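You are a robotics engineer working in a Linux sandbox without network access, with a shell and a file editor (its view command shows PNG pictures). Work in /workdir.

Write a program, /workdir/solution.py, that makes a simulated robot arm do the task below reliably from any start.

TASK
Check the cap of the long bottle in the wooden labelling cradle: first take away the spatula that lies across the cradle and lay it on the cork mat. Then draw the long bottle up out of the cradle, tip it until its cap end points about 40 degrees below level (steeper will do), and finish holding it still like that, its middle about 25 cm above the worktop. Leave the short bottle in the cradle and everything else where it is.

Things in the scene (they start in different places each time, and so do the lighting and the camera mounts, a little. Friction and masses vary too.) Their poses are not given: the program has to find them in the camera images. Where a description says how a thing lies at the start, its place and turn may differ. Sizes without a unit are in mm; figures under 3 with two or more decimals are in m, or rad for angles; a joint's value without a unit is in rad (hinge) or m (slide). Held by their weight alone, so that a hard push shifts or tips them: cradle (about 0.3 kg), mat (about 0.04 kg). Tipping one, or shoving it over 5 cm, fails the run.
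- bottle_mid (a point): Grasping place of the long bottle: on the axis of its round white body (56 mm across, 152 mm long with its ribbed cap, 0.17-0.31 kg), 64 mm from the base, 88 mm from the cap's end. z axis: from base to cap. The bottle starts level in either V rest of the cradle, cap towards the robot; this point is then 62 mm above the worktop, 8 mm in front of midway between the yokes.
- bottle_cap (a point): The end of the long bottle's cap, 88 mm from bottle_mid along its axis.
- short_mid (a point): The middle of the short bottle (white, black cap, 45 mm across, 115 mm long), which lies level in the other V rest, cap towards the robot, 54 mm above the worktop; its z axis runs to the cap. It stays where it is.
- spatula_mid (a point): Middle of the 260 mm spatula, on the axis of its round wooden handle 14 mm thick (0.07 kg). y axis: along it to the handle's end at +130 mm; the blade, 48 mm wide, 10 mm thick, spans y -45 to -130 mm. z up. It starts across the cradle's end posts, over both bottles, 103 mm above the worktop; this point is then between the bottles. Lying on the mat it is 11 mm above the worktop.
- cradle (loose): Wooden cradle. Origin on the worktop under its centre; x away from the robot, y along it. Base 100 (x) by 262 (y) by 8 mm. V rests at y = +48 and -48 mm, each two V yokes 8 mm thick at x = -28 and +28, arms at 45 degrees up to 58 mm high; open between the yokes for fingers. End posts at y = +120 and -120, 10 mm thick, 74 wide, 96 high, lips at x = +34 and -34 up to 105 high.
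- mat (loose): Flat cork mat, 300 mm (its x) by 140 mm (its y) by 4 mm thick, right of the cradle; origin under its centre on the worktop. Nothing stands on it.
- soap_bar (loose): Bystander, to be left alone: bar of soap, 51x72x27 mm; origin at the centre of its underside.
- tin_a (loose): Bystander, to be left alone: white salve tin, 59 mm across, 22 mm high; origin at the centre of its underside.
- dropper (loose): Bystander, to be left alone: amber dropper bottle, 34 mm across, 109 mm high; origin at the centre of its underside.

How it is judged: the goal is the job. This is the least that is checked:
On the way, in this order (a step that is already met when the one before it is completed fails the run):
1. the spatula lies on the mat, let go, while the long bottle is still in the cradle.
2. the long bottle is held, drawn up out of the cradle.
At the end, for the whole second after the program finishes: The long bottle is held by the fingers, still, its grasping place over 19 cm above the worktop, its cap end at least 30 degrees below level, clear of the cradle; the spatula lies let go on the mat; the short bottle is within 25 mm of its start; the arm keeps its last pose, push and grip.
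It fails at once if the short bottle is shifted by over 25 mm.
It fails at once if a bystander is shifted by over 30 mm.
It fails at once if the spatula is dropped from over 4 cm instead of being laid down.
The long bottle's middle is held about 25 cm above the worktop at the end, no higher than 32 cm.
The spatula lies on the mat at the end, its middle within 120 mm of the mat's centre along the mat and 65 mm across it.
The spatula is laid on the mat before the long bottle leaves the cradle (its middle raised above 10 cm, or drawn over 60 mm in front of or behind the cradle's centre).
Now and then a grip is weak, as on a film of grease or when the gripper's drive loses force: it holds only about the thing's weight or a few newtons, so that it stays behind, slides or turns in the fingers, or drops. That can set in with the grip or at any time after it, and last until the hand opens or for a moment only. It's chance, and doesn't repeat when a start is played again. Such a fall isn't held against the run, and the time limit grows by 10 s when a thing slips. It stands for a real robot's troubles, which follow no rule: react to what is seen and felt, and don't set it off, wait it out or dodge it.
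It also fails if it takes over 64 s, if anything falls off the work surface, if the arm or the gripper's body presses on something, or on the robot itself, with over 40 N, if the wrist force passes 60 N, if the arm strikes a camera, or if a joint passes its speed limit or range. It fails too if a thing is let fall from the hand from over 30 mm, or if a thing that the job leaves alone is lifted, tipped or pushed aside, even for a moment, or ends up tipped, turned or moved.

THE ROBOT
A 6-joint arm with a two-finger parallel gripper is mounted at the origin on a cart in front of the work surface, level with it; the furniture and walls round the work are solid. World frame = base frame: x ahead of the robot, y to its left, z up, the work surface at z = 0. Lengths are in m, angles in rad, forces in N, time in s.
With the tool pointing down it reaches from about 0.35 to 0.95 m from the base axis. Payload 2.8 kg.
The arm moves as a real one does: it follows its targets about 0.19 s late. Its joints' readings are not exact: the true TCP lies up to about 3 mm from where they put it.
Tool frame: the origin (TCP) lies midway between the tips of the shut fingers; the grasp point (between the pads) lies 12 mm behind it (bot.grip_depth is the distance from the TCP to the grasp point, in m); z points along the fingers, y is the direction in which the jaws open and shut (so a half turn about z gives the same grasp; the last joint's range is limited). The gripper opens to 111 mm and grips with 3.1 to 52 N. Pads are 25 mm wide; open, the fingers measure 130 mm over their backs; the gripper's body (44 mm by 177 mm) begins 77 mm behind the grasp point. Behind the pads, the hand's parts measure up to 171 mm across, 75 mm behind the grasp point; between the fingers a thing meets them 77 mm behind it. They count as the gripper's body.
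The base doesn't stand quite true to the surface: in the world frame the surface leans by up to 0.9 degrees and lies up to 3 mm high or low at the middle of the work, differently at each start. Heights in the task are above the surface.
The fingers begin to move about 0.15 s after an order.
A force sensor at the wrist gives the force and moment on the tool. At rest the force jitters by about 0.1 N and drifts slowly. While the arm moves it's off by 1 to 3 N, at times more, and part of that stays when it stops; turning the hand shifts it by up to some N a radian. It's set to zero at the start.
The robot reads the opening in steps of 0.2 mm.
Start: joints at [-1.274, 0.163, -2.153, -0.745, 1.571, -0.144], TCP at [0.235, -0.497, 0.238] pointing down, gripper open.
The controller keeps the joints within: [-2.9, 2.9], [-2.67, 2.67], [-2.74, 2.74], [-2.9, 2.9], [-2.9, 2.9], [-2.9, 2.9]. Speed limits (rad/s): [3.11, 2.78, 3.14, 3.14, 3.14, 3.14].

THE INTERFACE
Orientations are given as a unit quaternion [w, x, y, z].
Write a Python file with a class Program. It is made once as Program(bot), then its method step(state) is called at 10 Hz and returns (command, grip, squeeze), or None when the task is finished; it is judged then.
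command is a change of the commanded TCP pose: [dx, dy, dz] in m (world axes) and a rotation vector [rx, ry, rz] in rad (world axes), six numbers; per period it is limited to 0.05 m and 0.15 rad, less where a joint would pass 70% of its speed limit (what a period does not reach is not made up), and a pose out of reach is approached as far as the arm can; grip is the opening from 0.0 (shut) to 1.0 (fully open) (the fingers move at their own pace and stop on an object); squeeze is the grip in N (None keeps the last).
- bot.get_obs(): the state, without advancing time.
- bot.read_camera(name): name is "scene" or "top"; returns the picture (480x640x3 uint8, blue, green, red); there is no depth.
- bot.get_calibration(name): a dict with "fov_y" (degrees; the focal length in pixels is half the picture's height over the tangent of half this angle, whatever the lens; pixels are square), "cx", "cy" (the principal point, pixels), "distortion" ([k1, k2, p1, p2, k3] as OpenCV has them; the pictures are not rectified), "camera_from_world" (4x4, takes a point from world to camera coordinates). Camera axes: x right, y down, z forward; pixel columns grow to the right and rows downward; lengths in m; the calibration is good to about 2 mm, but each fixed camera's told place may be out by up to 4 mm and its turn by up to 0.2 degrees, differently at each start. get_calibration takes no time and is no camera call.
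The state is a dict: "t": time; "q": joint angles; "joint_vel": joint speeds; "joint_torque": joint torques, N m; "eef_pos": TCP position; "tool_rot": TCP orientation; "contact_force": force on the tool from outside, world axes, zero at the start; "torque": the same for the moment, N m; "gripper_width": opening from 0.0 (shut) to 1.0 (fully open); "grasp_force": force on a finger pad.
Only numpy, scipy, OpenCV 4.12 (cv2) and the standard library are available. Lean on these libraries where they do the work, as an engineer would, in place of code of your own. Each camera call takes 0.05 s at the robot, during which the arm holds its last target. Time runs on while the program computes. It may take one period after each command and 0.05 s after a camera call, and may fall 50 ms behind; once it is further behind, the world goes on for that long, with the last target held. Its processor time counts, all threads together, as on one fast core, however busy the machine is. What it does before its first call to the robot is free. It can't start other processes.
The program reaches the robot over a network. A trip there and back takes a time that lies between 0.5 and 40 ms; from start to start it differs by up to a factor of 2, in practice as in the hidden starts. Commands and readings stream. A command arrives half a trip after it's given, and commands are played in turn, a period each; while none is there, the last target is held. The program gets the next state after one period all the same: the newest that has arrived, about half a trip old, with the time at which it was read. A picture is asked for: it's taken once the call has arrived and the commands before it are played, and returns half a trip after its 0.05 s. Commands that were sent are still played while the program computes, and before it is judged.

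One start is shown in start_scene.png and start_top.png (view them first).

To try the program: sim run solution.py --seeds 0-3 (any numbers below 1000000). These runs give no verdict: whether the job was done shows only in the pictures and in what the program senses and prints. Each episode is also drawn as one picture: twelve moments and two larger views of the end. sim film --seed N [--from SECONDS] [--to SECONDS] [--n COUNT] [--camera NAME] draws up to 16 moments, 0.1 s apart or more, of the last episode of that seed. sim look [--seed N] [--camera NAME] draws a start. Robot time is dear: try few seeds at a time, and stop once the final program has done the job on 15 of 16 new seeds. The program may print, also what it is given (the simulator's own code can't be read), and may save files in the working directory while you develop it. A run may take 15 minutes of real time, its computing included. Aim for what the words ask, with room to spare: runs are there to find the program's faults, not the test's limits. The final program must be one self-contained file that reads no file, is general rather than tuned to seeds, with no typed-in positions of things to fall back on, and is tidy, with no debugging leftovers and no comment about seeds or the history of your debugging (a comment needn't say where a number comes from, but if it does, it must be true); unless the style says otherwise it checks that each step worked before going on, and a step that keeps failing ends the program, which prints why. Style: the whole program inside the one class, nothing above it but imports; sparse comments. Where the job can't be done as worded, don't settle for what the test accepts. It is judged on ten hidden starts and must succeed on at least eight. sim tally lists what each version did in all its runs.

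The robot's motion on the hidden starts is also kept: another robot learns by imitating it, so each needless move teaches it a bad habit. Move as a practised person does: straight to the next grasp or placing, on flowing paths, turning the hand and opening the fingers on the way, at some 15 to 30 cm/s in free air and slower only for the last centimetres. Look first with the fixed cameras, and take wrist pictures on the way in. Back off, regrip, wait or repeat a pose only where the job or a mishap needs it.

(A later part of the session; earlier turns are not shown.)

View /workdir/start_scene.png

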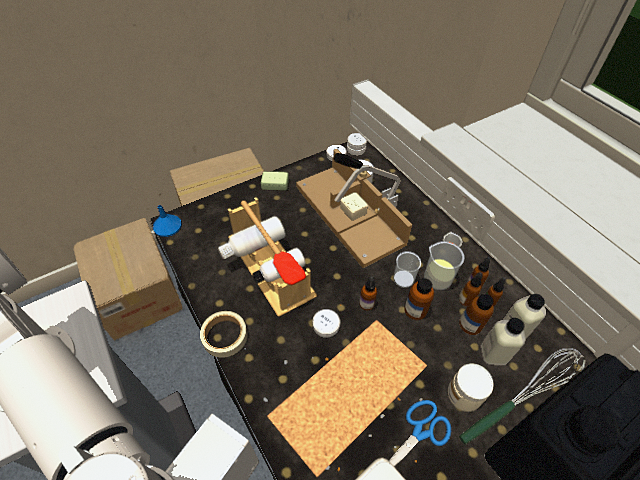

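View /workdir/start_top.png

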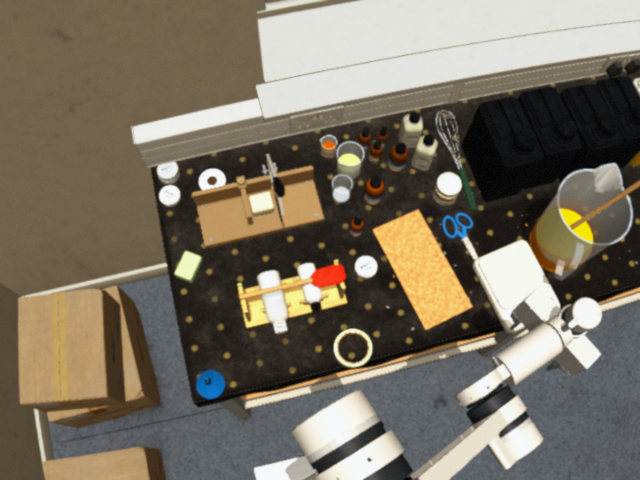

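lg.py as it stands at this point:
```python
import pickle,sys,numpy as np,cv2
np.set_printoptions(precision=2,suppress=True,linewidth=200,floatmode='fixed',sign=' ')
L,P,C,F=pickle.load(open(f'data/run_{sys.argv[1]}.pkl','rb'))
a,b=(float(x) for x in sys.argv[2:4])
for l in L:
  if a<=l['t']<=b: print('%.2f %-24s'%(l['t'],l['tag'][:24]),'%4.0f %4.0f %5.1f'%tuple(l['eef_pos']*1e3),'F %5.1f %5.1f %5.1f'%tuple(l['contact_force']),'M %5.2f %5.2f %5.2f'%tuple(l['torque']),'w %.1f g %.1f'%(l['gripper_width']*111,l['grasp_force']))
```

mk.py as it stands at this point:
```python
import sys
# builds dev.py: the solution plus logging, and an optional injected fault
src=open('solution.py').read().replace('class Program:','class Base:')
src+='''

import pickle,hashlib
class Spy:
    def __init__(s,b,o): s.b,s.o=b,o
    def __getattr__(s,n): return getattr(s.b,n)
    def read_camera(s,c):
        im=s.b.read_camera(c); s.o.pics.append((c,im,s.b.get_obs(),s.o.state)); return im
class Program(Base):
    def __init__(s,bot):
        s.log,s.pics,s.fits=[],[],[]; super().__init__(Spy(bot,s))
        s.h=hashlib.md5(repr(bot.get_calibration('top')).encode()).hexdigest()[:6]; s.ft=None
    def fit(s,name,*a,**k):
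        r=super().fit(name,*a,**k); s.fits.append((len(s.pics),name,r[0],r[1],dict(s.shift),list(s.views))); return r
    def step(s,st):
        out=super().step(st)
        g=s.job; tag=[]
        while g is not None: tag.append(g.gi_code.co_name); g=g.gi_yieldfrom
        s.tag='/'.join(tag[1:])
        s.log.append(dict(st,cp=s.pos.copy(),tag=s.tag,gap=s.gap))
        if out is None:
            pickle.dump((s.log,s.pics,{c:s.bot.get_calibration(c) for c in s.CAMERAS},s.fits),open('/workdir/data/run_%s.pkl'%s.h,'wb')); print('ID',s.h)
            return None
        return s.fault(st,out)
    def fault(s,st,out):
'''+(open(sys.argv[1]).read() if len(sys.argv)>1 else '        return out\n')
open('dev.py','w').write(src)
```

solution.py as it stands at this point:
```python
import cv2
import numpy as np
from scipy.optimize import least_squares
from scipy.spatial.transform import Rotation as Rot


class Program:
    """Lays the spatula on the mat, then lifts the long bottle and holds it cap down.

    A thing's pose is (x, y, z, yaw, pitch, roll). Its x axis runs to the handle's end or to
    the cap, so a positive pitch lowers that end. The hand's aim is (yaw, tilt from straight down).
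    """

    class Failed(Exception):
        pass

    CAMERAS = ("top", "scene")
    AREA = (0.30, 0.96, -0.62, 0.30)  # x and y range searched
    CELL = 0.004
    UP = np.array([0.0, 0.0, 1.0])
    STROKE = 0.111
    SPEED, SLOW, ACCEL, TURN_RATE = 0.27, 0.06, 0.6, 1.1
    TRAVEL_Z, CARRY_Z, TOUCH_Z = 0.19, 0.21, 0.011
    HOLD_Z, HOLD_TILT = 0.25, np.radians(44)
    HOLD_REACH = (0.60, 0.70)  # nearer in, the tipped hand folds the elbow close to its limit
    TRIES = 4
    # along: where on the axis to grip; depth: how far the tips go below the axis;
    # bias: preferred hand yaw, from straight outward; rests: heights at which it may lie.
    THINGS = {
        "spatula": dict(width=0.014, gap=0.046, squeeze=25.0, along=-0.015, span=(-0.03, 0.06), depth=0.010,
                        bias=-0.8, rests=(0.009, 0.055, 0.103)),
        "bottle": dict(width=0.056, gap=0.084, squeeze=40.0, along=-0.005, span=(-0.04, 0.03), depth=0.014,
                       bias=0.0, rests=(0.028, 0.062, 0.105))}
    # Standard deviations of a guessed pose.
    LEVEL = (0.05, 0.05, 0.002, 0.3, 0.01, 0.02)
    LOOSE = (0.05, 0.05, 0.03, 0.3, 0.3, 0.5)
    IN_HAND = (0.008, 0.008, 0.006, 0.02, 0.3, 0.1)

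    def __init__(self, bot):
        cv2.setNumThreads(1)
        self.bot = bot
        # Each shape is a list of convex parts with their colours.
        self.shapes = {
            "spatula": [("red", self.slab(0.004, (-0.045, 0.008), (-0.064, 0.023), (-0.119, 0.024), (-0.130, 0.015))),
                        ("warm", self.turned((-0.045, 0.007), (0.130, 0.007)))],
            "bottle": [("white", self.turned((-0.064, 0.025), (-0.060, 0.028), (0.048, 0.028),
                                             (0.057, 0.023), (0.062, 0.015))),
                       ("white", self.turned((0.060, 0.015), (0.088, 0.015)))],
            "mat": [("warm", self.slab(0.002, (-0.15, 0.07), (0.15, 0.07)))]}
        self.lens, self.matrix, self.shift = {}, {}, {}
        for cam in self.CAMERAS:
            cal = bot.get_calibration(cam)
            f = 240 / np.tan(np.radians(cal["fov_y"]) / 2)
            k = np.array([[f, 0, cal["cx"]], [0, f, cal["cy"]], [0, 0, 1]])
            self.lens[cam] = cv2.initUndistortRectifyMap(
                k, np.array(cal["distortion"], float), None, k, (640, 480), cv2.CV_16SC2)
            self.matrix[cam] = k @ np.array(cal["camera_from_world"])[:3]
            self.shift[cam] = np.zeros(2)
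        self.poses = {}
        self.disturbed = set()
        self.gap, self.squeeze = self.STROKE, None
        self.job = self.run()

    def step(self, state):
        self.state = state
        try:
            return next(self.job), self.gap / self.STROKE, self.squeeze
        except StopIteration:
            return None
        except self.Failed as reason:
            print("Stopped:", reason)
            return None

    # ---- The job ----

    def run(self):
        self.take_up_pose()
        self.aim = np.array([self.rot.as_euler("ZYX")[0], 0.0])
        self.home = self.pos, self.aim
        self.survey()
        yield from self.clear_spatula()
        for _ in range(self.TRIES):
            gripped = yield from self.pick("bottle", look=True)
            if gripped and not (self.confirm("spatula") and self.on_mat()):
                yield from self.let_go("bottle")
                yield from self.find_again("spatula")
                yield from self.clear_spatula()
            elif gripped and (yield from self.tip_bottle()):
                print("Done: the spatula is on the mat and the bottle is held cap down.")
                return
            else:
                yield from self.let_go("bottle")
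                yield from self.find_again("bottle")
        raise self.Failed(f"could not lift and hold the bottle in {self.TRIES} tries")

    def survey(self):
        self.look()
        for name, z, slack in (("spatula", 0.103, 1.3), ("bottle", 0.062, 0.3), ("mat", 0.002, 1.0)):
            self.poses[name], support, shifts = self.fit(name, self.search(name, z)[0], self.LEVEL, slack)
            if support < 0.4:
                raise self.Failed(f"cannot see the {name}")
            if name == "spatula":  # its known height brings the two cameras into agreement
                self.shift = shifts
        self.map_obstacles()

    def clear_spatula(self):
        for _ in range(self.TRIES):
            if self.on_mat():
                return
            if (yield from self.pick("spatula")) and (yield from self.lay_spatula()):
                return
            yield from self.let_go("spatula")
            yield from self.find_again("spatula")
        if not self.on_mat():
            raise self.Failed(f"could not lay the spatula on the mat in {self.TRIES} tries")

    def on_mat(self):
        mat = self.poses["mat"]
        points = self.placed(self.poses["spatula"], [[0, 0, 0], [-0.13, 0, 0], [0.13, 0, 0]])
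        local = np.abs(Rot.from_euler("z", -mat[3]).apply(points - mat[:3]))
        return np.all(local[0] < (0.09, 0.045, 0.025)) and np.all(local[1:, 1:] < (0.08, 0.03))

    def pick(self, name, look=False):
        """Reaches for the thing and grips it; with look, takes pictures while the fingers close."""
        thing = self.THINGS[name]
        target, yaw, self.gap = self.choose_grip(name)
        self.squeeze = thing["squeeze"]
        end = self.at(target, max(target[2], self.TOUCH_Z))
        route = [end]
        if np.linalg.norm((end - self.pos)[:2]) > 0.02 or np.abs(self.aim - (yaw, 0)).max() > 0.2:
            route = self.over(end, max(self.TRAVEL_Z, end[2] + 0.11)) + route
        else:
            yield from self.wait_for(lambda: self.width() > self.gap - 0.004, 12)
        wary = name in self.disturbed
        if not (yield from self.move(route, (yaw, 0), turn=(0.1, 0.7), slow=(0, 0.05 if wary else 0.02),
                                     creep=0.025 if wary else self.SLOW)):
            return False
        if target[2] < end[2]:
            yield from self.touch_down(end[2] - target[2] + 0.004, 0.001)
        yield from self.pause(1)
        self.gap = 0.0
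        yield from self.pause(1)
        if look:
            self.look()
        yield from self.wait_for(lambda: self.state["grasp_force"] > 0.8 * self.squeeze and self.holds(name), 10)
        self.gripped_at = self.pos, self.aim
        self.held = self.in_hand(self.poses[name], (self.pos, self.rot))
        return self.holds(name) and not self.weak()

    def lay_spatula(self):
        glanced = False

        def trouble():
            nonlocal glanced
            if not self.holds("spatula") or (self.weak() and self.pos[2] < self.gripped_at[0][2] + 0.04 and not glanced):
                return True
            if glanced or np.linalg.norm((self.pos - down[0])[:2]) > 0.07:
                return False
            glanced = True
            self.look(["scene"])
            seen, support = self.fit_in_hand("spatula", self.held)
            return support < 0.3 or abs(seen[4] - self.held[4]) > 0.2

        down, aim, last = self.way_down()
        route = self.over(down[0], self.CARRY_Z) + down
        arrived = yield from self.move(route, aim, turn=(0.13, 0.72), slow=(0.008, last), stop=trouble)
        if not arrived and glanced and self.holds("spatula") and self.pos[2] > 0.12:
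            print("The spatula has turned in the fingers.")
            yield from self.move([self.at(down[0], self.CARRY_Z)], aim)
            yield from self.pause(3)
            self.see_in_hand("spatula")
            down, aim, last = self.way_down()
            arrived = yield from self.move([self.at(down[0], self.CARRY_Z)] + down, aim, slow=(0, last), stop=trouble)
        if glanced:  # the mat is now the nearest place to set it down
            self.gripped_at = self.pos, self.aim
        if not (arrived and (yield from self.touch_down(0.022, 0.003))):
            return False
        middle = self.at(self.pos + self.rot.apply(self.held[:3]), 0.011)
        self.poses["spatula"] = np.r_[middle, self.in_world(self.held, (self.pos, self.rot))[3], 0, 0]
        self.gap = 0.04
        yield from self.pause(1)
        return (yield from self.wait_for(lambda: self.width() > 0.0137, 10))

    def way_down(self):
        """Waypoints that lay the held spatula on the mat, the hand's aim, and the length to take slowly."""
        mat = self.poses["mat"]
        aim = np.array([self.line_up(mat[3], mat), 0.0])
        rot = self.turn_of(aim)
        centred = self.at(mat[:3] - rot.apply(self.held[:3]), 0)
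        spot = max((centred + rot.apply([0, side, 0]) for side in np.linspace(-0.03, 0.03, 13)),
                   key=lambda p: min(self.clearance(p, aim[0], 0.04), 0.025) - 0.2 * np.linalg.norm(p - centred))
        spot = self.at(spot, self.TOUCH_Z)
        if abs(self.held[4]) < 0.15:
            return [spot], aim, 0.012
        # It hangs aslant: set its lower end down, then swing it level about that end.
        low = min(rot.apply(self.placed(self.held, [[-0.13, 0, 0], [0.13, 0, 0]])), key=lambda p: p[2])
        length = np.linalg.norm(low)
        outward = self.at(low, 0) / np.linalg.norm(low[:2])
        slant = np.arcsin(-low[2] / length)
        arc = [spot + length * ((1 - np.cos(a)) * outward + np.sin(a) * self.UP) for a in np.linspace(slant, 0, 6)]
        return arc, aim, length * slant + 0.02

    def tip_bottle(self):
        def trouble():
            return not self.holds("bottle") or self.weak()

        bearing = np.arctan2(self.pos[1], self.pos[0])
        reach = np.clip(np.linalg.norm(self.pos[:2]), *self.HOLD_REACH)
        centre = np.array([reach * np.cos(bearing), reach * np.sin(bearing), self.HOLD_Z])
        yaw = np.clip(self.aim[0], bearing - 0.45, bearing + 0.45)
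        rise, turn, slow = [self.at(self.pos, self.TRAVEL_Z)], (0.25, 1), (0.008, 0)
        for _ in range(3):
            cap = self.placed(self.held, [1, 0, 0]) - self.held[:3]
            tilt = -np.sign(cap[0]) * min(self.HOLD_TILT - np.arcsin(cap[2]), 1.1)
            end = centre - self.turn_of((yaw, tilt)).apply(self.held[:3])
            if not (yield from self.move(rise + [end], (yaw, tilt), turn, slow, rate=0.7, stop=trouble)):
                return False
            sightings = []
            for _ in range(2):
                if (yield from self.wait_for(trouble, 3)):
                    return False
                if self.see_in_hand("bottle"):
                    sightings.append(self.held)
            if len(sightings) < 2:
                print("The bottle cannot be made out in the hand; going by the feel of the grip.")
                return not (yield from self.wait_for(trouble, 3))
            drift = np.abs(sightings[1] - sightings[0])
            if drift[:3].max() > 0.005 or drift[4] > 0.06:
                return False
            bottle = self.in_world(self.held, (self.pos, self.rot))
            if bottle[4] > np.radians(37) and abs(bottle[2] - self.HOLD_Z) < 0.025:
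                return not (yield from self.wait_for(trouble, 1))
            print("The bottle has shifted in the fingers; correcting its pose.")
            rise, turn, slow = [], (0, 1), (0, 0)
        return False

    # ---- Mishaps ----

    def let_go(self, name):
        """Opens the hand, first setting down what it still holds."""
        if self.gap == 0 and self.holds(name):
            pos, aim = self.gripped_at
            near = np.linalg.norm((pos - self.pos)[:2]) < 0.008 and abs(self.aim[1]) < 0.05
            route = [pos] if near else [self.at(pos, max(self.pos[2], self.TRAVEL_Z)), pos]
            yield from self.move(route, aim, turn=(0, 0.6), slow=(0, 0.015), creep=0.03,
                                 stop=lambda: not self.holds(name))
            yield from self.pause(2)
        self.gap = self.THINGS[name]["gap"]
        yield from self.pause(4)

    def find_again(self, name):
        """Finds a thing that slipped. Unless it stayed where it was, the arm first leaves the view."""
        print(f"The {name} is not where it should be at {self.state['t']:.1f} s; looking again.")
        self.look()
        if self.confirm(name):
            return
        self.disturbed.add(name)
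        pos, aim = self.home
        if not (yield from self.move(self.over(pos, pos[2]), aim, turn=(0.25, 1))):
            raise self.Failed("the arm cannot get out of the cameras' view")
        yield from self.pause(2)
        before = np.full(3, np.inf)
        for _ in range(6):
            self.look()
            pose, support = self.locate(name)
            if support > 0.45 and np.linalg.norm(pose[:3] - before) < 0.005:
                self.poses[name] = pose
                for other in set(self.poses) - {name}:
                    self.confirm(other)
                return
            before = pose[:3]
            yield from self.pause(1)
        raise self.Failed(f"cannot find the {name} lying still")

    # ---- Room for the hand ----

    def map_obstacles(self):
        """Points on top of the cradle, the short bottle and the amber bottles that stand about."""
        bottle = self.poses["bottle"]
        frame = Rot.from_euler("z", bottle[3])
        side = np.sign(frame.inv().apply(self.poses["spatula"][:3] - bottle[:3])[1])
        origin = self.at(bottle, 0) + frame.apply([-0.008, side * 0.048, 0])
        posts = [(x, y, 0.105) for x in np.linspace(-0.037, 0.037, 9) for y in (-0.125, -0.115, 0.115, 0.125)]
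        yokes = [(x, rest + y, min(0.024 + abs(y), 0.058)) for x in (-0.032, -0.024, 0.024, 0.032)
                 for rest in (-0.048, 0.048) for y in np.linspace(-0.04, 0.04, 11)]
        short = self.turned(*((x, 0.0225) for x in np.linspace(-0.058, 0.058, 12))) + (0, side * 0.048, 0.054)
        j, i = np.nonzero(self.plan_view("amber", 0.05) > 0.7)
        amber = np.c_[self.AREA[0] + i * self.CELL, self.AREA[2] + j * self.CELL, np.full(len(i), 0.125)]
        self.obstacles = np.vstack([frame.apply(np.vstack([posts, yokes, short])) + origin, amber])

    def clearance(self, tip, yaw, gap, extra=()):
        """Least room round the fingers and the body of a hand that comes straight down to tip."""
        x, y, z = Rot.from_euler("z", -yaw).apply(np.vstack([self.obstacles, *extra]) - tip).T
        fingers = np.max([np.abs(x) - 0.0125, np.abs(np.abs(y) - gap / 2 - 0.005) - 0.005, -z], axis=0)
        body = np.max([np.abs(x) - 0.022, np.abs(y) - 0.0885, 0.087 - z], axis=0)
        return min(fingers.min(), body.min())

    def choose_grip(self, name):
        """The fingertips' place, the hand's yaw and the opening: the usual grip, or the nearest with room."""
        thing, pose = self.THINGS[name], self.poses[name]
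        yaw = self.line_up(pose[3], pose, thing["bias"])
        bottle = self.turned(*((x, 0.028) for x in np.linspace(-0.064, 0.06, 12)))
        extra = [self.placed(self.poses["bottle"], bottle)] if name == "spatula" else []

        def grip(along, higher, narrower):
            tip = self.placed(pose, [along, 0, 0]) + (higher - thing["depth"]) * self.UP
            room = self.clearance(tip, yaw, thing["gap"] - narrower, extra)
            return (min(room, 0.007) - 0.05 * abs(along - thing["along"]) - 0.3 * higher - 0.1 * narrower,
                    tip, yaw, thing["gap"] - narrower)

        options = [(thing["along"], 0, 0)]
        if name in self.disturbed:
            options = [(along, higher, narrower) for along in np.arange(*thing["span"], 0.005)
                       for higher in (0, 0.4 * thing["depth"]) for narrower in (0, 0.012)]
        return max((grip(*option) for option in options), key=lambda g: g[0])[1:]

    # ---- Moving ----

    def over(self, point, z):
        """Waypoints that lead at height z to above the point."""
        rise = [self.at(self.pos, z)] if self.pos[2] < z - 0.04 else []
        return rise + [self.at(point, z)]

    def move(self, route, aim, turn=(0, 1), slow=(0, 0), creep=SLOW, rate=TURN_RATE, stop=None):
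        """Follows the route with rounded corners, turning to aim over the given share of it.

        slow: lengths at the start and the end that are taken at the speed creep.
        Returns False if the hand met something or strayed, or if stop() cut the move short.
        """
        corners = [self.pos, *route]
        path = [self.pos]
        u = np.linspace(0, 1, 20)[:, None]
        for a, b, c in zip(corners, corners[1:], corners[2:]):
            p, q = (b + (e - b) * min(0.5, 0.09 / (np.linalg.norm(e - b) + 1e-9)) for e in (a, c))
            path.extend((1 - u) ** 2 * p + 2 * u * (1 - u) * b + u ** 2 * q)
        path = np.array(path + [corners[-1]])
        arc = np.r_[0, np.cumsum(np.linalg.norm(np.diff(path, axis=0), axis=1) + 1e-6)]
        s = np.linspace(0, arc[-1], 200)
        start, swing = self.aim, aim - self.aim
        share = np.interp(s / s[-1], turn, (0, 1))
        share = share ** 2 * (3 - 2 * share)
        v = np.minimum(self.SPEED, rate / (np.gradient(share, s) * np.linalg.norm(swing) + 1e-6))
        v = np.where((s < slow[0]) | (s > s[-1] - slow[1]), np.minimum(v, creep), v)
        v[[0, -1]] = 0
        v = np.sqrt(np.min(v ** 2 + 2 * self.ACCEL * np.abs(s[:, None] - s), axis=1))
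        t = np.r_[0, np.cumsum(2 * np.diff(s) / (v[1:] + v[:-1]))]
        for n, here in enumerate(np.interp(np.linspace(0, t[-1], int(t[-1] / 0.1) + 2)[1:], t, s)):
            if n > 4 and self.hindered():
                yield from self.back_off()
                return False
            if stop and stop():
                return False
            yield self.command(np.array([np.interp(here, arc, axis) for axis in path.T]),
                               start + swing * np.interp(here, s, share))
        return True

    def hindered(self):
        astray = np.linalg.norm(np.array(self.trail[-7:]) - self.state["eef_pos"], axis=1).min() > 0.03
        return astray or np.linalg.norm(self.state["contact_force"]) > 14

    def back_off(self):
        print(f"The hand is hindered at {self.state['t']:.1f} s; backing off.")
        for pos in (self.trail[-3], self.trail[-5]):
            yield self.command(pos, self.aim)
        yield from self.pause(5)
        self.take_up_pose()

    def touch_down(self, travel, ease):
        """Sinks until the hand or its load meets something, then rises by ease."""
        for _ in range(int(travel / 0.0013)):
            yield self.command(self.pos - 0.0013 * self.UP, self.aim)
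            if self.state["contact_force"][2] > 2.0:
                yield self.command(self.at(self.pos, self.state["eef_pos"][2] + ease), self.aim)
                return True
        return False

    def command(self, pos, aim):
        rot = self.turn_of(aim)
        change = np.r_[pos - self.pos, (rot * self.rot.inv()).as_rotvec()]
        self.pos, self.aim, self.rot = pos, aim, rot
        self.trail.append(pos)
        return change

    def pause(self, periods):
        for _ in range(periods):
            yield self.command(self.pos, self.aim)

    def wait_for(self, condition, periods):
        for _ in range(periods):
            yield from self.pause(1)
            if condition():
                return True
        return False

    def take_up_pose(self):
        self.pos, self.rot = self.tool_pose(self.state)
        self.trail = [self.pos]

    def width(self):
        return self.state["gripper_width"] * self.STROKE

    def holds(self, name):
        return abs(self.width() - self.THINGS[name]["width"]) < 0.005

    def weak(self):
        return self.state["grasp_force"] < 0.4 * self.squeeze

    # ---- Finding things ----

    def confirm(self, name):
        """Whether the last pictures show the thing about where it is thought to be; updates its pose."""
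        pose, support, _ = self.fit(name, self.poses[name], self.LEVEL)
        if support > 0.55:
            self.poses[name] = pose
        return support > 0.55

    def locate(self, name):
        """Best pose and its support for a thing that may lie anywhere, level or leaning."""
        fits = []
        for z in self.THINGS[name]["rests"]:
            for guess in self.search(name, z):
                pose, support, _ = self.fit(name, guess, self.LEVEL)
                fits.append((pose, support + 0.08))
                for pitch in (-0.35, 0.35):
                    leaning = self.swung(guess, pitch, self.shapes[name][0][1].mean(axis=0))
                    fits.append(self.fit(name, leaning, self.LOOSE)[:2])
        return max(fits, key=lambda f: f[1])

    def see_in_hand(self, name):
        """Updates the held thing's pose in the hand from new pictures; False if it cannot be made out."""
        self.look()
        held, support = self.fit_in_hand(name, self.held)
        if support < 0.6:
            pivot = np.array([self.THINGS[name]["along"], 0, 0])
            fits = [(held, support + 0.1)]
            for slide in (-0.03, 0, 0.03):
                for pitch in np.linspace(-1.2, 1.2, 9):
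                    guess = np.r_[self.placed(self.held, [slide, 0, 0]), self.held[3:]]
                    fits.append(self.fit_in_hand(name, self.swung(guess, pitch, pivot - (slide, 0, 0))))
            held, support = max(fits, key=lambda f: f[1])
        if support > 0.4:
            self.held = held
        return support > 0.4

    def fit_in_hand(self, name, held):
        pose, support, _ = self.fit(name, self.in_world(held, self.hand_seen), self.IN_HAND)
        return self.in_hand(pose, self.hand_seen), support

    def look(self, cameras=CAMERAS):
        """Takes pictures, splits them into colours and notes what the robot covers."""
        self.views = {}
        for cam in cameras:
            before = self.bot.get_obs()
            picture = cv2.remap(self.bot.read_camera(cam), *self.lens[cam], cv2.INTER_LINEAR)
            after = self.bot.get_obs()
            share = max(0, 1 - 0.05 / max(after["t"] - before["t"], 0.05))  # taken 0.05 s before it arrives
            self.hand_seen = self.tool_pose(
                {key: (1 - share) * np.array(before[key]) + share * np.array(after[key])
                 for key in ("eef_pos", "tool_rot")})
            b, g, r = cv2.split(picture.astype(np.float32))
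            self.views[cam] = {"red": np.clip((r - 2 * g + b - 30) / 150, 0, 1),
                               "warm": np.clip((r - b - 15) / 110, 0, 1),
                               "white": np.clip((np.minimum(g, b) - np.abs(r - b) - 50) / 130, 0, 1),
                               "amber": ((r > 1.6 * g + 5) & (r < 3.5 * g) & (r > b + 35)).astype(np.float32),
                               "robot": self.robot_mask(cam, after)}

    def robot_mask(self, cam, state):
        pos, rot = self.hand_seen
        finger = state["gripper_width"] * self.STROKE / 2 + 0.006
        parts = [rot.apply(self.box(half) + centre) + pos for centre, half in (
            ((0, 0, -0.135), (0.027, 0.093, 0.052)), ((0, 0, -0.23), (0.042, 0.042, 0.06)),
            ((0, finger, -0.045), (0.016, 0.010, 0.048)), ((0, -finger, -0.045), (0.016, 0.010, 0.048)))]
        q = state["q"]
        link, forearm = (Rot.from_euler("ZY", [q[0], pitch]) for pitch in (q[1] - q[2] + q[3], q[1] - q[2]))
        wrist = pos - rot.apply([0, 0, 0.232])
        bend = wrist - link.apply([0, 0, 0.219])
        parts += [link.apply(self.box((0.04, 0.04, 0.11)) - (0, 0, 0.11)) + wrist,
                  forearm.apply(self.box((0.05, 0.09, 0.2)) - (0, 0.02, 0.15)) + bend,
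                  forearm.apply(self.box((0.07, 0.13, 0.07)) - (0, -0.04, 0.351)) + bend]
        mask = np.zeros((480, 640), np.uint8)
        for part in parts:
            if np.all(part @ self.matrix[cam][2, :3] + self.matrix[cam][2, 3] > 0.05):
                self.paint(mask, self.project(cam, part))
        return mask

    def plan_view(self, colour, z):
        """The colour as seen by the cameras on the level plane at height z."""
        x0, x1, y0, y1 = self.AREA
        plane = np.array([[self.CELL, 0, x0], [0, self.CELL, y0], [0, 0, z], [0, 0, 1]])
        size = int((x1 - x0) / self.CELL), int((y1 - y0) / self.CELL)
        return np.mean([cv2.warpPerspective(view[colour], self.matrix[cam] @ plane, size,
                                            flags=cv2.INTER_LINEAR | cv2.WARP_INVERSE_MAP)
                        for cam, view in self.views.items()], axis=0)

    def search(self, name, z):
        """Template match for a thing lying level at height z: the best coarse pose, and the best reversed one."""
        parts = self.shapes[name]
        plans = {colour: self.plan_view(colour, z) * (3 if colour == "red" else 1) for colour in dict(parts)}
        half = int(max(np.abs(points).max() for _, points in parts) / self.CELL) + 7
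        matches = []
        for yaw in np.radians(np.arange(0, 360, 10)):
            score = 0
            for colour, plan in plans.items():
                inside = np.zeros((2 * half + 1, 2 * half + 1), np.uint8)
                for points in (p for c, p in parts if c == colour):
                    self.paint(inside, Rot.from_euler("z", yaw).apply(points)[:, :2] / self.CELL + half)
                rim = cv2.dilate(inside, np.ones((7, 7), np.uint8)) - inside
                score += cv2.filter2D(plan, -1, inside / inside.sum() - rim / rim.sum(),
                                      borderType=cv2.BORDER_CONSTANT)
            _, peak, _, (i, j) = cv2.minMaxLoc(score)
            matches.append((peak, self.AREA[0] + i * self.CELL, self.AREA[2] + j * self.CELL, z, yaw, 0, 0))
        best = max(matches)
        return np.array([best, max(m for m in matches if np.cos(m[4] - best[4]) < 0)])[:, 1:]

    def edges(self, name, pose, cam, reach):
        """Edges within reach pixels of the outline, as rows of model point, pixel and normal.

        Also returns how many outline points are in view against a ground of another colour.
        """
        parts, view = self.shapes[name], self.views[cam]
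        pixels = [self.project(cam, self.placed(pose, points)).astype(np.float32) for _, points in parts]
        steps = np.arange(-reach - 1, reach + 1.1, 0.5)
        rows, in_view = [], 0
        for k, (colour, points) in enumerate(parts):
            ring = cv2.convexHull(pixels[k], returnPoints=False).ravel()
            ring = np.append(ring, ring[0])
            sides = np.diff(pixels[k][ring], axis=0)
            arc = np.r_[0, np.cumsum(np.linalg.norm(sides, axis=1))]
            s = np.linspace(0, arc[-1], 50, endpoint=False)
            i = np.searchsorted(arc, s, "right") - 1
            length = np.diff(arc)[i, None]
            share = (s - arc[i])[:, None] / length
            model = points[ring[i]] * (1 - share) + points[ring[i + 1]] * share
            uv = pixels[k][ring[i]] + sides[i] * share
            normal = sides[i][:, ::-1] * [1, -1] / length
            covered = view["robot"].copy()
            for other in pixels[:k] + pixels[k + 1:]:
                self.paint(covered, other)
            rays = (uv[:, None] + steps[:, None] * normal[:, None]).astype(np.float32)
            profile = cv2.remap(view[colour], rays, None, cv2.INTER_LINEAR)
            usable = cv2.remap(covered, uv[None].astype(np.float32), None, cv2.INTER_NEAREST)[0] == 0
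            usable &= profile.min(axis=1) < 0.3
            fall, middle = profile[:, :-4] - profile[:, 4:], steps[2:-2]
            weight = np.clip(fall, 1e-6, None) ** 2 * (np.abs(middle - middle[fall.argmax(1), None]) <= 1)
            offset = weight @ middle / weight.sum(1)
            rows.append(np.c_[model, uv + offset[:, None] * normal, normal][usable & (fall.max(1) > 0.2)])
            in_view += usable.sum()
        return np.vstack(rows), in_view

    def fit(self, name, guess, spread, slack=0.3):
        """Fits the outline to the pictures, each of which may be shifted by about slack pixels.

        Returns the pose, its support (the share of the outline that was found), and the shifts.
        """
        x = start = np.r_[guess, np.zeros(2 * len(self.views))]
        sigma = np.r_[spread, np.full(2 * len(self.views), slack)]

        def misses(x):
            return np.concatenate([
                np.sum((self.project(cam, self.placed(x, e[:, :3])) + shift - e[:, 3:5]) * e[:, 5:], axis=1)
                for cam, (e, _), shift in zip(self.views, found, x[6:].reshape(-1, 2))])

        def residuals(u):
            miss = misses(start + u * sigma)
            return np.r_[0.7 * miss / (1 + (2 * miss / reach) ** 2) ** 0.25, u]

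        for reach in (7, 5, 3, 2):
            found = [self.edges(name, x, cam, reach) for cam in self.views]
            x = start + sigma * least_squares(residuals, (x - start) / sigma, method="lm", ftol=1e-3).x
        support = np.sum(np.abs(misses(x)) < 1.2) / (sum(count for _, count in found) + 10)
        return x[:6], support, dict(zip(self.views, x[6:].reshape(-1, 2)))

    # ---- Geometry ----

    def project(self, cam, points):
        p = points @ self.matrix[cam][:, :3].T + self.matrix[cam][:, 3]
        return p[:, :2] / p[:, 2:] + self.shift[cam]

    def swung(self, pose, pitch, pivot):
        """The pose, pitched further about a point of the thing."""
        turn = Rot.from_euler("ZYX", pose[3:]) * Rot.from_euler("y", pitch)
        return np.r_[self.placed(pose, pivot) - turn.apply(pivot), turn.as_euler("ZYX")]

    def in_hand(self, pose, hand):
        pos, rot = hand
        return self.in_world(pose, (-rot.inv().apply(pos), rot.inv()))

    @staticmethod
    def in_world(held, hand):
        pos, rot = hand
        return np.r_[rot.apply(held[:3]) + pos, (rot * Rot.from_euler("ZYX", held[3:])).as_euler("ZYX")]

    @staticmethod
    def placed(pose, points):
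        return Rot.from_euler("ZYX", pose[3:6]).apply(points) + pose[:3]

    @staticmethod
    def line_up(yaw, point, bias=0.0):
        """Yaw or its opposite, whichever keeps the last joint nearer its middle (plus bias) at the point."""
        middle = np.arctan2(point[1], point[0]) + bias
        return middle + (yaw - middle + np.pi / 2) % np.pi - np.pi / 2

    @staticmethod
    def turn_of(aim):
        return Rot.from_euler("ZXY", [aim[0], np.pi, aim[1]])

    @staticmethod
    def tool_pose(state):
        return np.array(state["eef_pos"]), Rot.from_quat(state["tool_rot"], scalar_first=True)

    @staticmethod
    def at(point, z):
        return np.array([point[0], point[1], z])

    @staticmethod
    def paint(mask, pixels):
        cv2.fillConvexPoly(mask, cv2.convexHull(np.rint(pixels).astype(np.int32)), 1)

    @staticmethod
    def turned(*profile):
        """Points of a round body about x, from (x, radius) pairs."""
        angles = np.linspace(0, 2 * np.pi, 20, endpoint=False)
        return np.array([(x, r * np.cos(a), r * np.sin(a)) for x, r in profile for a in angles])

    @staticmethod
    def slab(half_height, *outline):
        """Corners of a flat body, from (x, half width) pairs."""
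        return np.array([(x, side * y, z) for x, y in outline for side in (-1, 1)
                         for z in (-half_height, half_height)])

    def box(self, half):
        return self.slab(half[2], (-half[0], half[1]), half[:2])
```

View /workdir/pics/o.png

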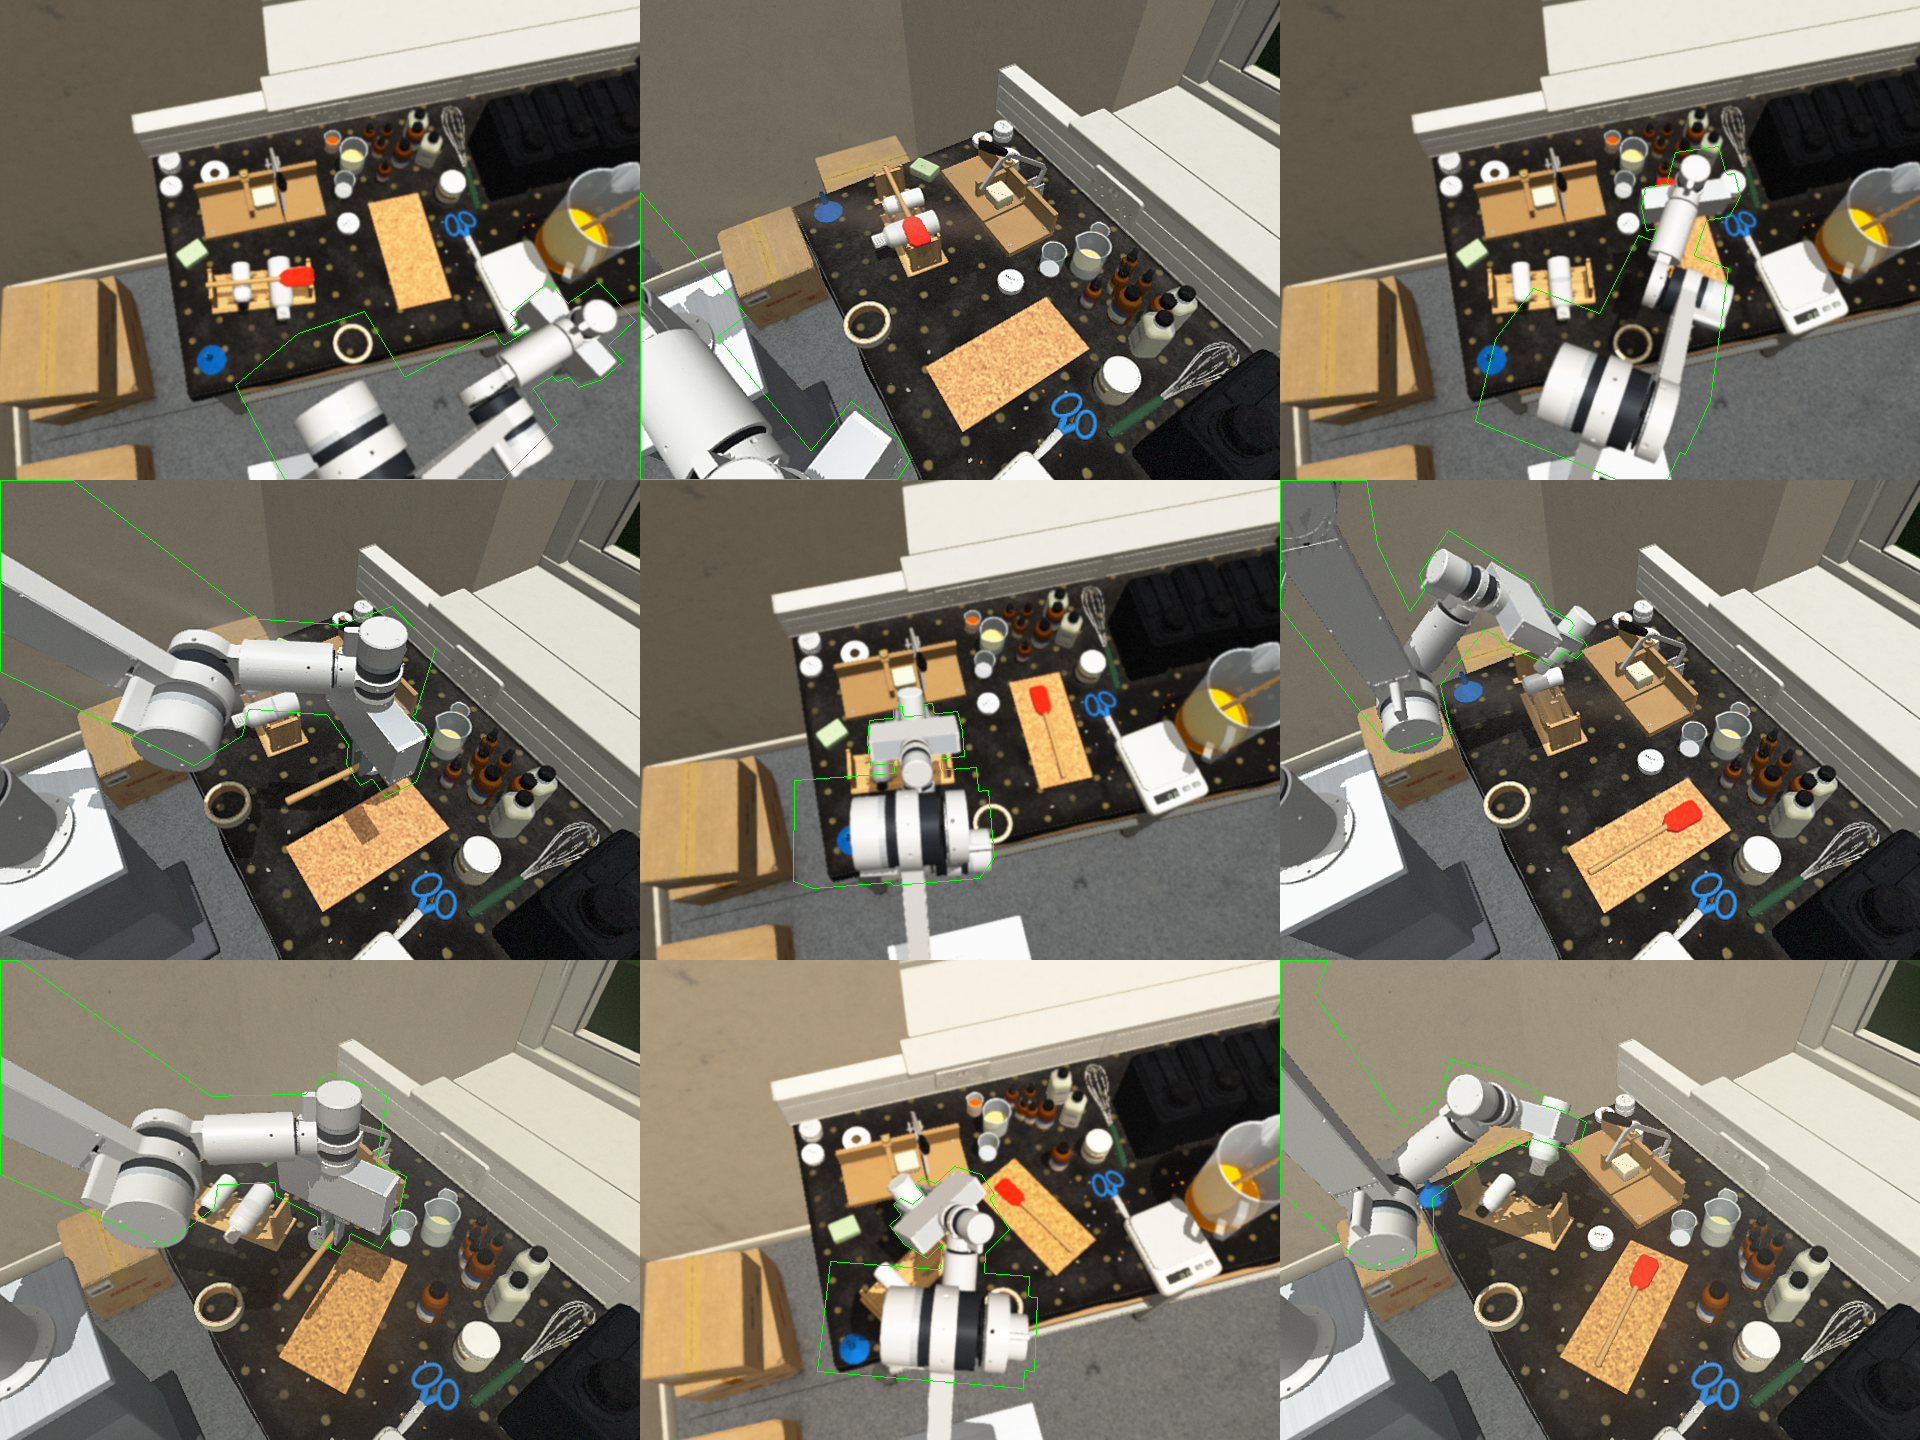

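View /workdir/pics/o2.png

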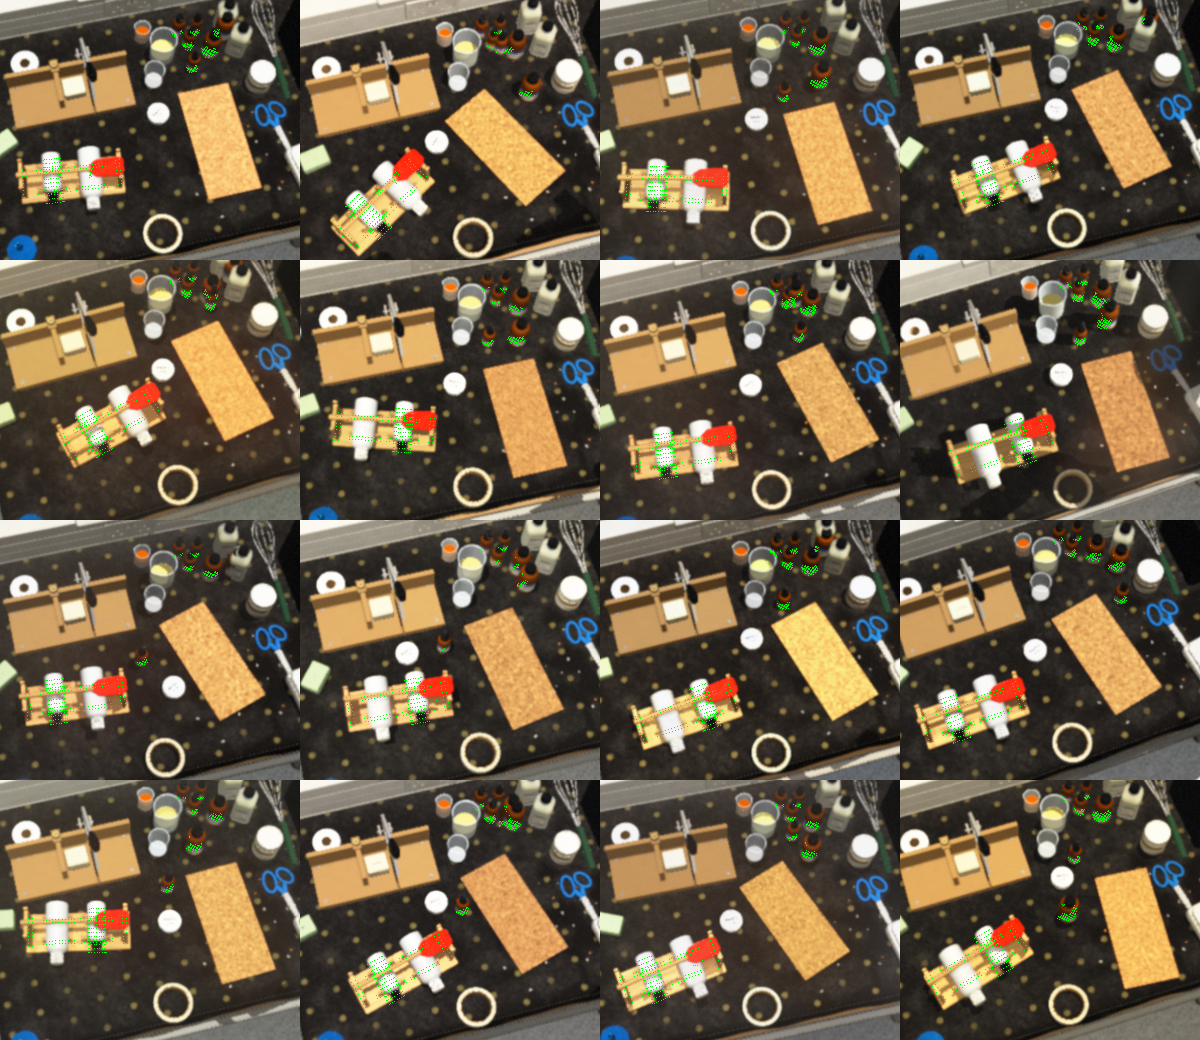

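```bash
cd /workdir; python3 lg.py 8d1d51 8 10.2 | grep -A9 -B1 -m1 'lay_spatula/pause'; python3 - <<'E'
s=open('solution.py').read()
def rep(a,b):
    global s
    assert s.count(a)==1,a
    s=s.replace(a,b)
rep('(r < 3.5 * g)','(r < 5 * g)')
rep('(3 if colour == "red" else 1)','(6 if colour == "red" else 1)')
rep('support + 0.08','support + 0.12')
rep('self.box((0.07, 0.13, 0.07)) - (0, -0.04, 0.351)','self.box((0.06, 0.09, 0.06)) - (0, -0.02, 0.351)')
rep('self.box((0.05, 0.09, 0.2)) - (0, 0.02, 0.15)','self.box((0.045, 0.075, 0.2)) - (0, 0.035, 0.15)')
rep('def confirm(self, name):','def confirm(self, name, enough=0.55):')
rep('''if support > 0.55:
            self.poses[name] = pose
        return support > 0.55''','''if support > enough:
            self.poses[name] = pose
        return support > enough''')
rep('self.confirm("spatula") and','self.confirm("spatula", 0.4) and')
rep('''        self.gap = 0.04
        yield from self.pause(1)
''','''        yield from self.pause(2)  # fingers that still press on the mat would drag it as they open
        self.gap = 0.04
        yield from self.pause(1)
''')
open('solution.py','w').write(s)
E
OMP_NUM_THREADS=1 python3 v.py | cut -d']' -f3-; python3 mk.py; sim run dev.py --seeds 22-25 | grep -v drawn
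```

```text
8.85 lay_spatula/touch_down    603 -332   7.0 F  -2.9   1.9   8.0 M  0.32  0.66 -0.03 w 13.0 g 29.2
8.95 lay_spatula/pause         604 -333   6.9 F  -3.7   3.1  14.2 M  0.55  0.99 -0.02 w 13.0 g 32.0
9.05 lay_spatula/pause         604 -333   6.9 F  -3.5   3.2  13.3 M  0.48  0.92 -0.04 w 13.0 g 31.6
9.15 lay_spatula/pause         604 -333   7.0 F   0.1   0.6   5.1 M  0.02  0.06  0.00 w 13.9 g 2.4
9.25 pick/move                 604 -333   7.3 F   0.2   0.8   0.4 M  0.00  0.03 -0.02 w 23.4 g 0.1
9.35 pick/move                 604 -333   8.0 F  -0.1   0.3   0.0 M -0.02  0.01  0.01 w 35.2 g 0.0
9.45 pick/move                 604 -333  10.4 F   0.4  -0.0  -0.5 M  0.00  0.00  0.00 w 40.2 g 0.0
9.55 pick/move                 605 -333  15.5 F   0.8   0.2   0.0 M -0.03 -0.03 -0.01 w 50.4 g 0.0
9.65 pick/move                 604 -333  24.5 F   1.5   0.8  -0.7 M -0.02  0.01 -0.01 w 62.3 g 0.0
9.75 pick/move                 604 -333  39.5 F  -0.1   0.6  -0.8 M -0.00 -0.00 -0.00 w 74.7 g 0.0
9.85 pick/move                 604 -333  60.5 F   1.5  -0.2  -1.6 M -0.00  0.00  0.01 w 82.7 g 0.0
 clear 0.167 onmat 0.80 [0.008 0.    0.001] loc 0.95 [ 0.001 -0.    -0.002  0.002  0.001  0.   ] 0.73
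 clear 0.041 onmat 0.79 [ 0.011 -0.003  0.001] loc 0.96 [ 0.001 -0.    -0.001  0.007  0.001 -0.   ] 0.73
 clear 0.145 onmat 0.64 [ 0.006 -0.001  0.003] loc 0.87 [ 0.003  0.001 -0.     0.001 -0.068  0.033] 0.82
 clear 0.114 onmat 0.74 [ 0.007  0.004 -0.   ] loc 0.90 [ 0.     0.002  0.014 -0.02  -0.122 -0.111] 0.84
 clear 0.094 onmat 0.78 [ 0.006 -0.004  0.001] loc 0.97 [ 0.001 -0.    -0.001  0.005  0.001 -0.   ] 0.83
 clear 0.140 onmat 0.77 [ 0.011 -0.003  0.003] loc 0.91 [ 0.001 -0.    -0.001  0.003  0.001  0.   ] 0.80
 clear 0.141 onmat 0.68 [ 0.008 -0.003  0.003] loc 0.89 [ 0.004  0.002  0.002 -0.011 -0.096 -0.138] 0.80
 clear 0.112 onmat 0.89 [ 0.003  0.003 -0.   ] loc 0.98 [ 0.     0.    -0.001 -0.001  0.001 -0.   ] 0.77
 clear 0.060 onmat 0.79 [ 0.018 -0.001  0.002] loc 0.94 [ 0.001  0.    -0.002  0.001  0.001 -0.   ] 0.78
 clear 0.072 onmat 0.78 [ 0.01  -0.013  0.002] loc 0.94 [ 0.001  0.    -0.001  0.002  0.001  0.   ] 0.73
 clear 0.131 onmat 0.60 [ 0.004 -0.013  0.002] loc 0.83 [ 0.003  0.004  0.005 -0.029 -0.117 -0.336] 0.78
 clear 0.054 onmat 0.72 [ 0.009 -0.013  0.002] loc 0.91 [ 0.     0.001 -0.002 -0.005  0.001 -0.   ] 0.78
 clear 0.081 stay [0.61  0.033 0.102 1.363 0.006 0.005] (array([0.608, 0.034, 0.102, 1.361, 0.008, 0.011]), np.float64(0.8067226890756303))
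 clear 0.025 onmat 0.84 [-0.003 -0.001  0.001] loc 0.94 [ 0.001 -0.002 -0.001 -0.024  0.001 -0.   ] 0.78
 clear 0.073 onmat 0.87 [-0.004  0.013  0.001] loc 0.98 [ 0.     0.    -0.002 -0.001  0.001 -0.   ] 0.79
 clear 0.047 onmat 0.66 [ 0.009 -0.002  0.002] loc 0.87 [ 0.002 -0.001  0.003  0.016 -0.098 -0.107] 0.78
seed 22: ran (18.97 s, 0.33 s of it while the program computed)
  peaks (forces smoothed over 0.04 s; joint_speed as a share of its limit): {'wrist_N': 26.97, 'joint_speed': 0.44}
  printed:
    The bottle is not where it should be at 13.7 s; looking again.
    Done: the spatula is on the mat and the bottle is held cap down.
    ID 949796
seed 23: ran (19.25 s, 0.33 s of it while the program computed)
  peaks (forces smoothed over 0.04 s; joint_speed as a share of its limit): {'wrist_N': 27.81, 'joint_speed': 0.44}
  printed:
    The bottle is not where it should be at 14.0 s; looking again.
    Done: the spatula is on the mat and the bottle is held cap down.
    ID 8f9b00
seed 24: ran (22.52 s, 0.33 s of it while the program computed)
  peaks (forces smoothed over 0.04 s; joint_speed as a share of its limit): {'wrist_N': 14.5, 'joint_speed': 0.44}
  printed:
    The bottle is not where it should be at 13.9 s; looking again.
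    The bottle is not where it should be at 17.1 s; looking again.
    Done: the spatula is on the mat and the bottle is held cap down.
    ID aee780
seed 25: ran (15.76 s, 0.33 s of it while the program computed)
  peaks (forces smoothed over 0.04 s; joint_speed as a share of its limit): {'wrist_N': 14.73, 'joint_speed': 0.43}
  printed:
    Done: the spatula is on the mat and the bottle is held cap down.
    ID 295c50
4 run
```

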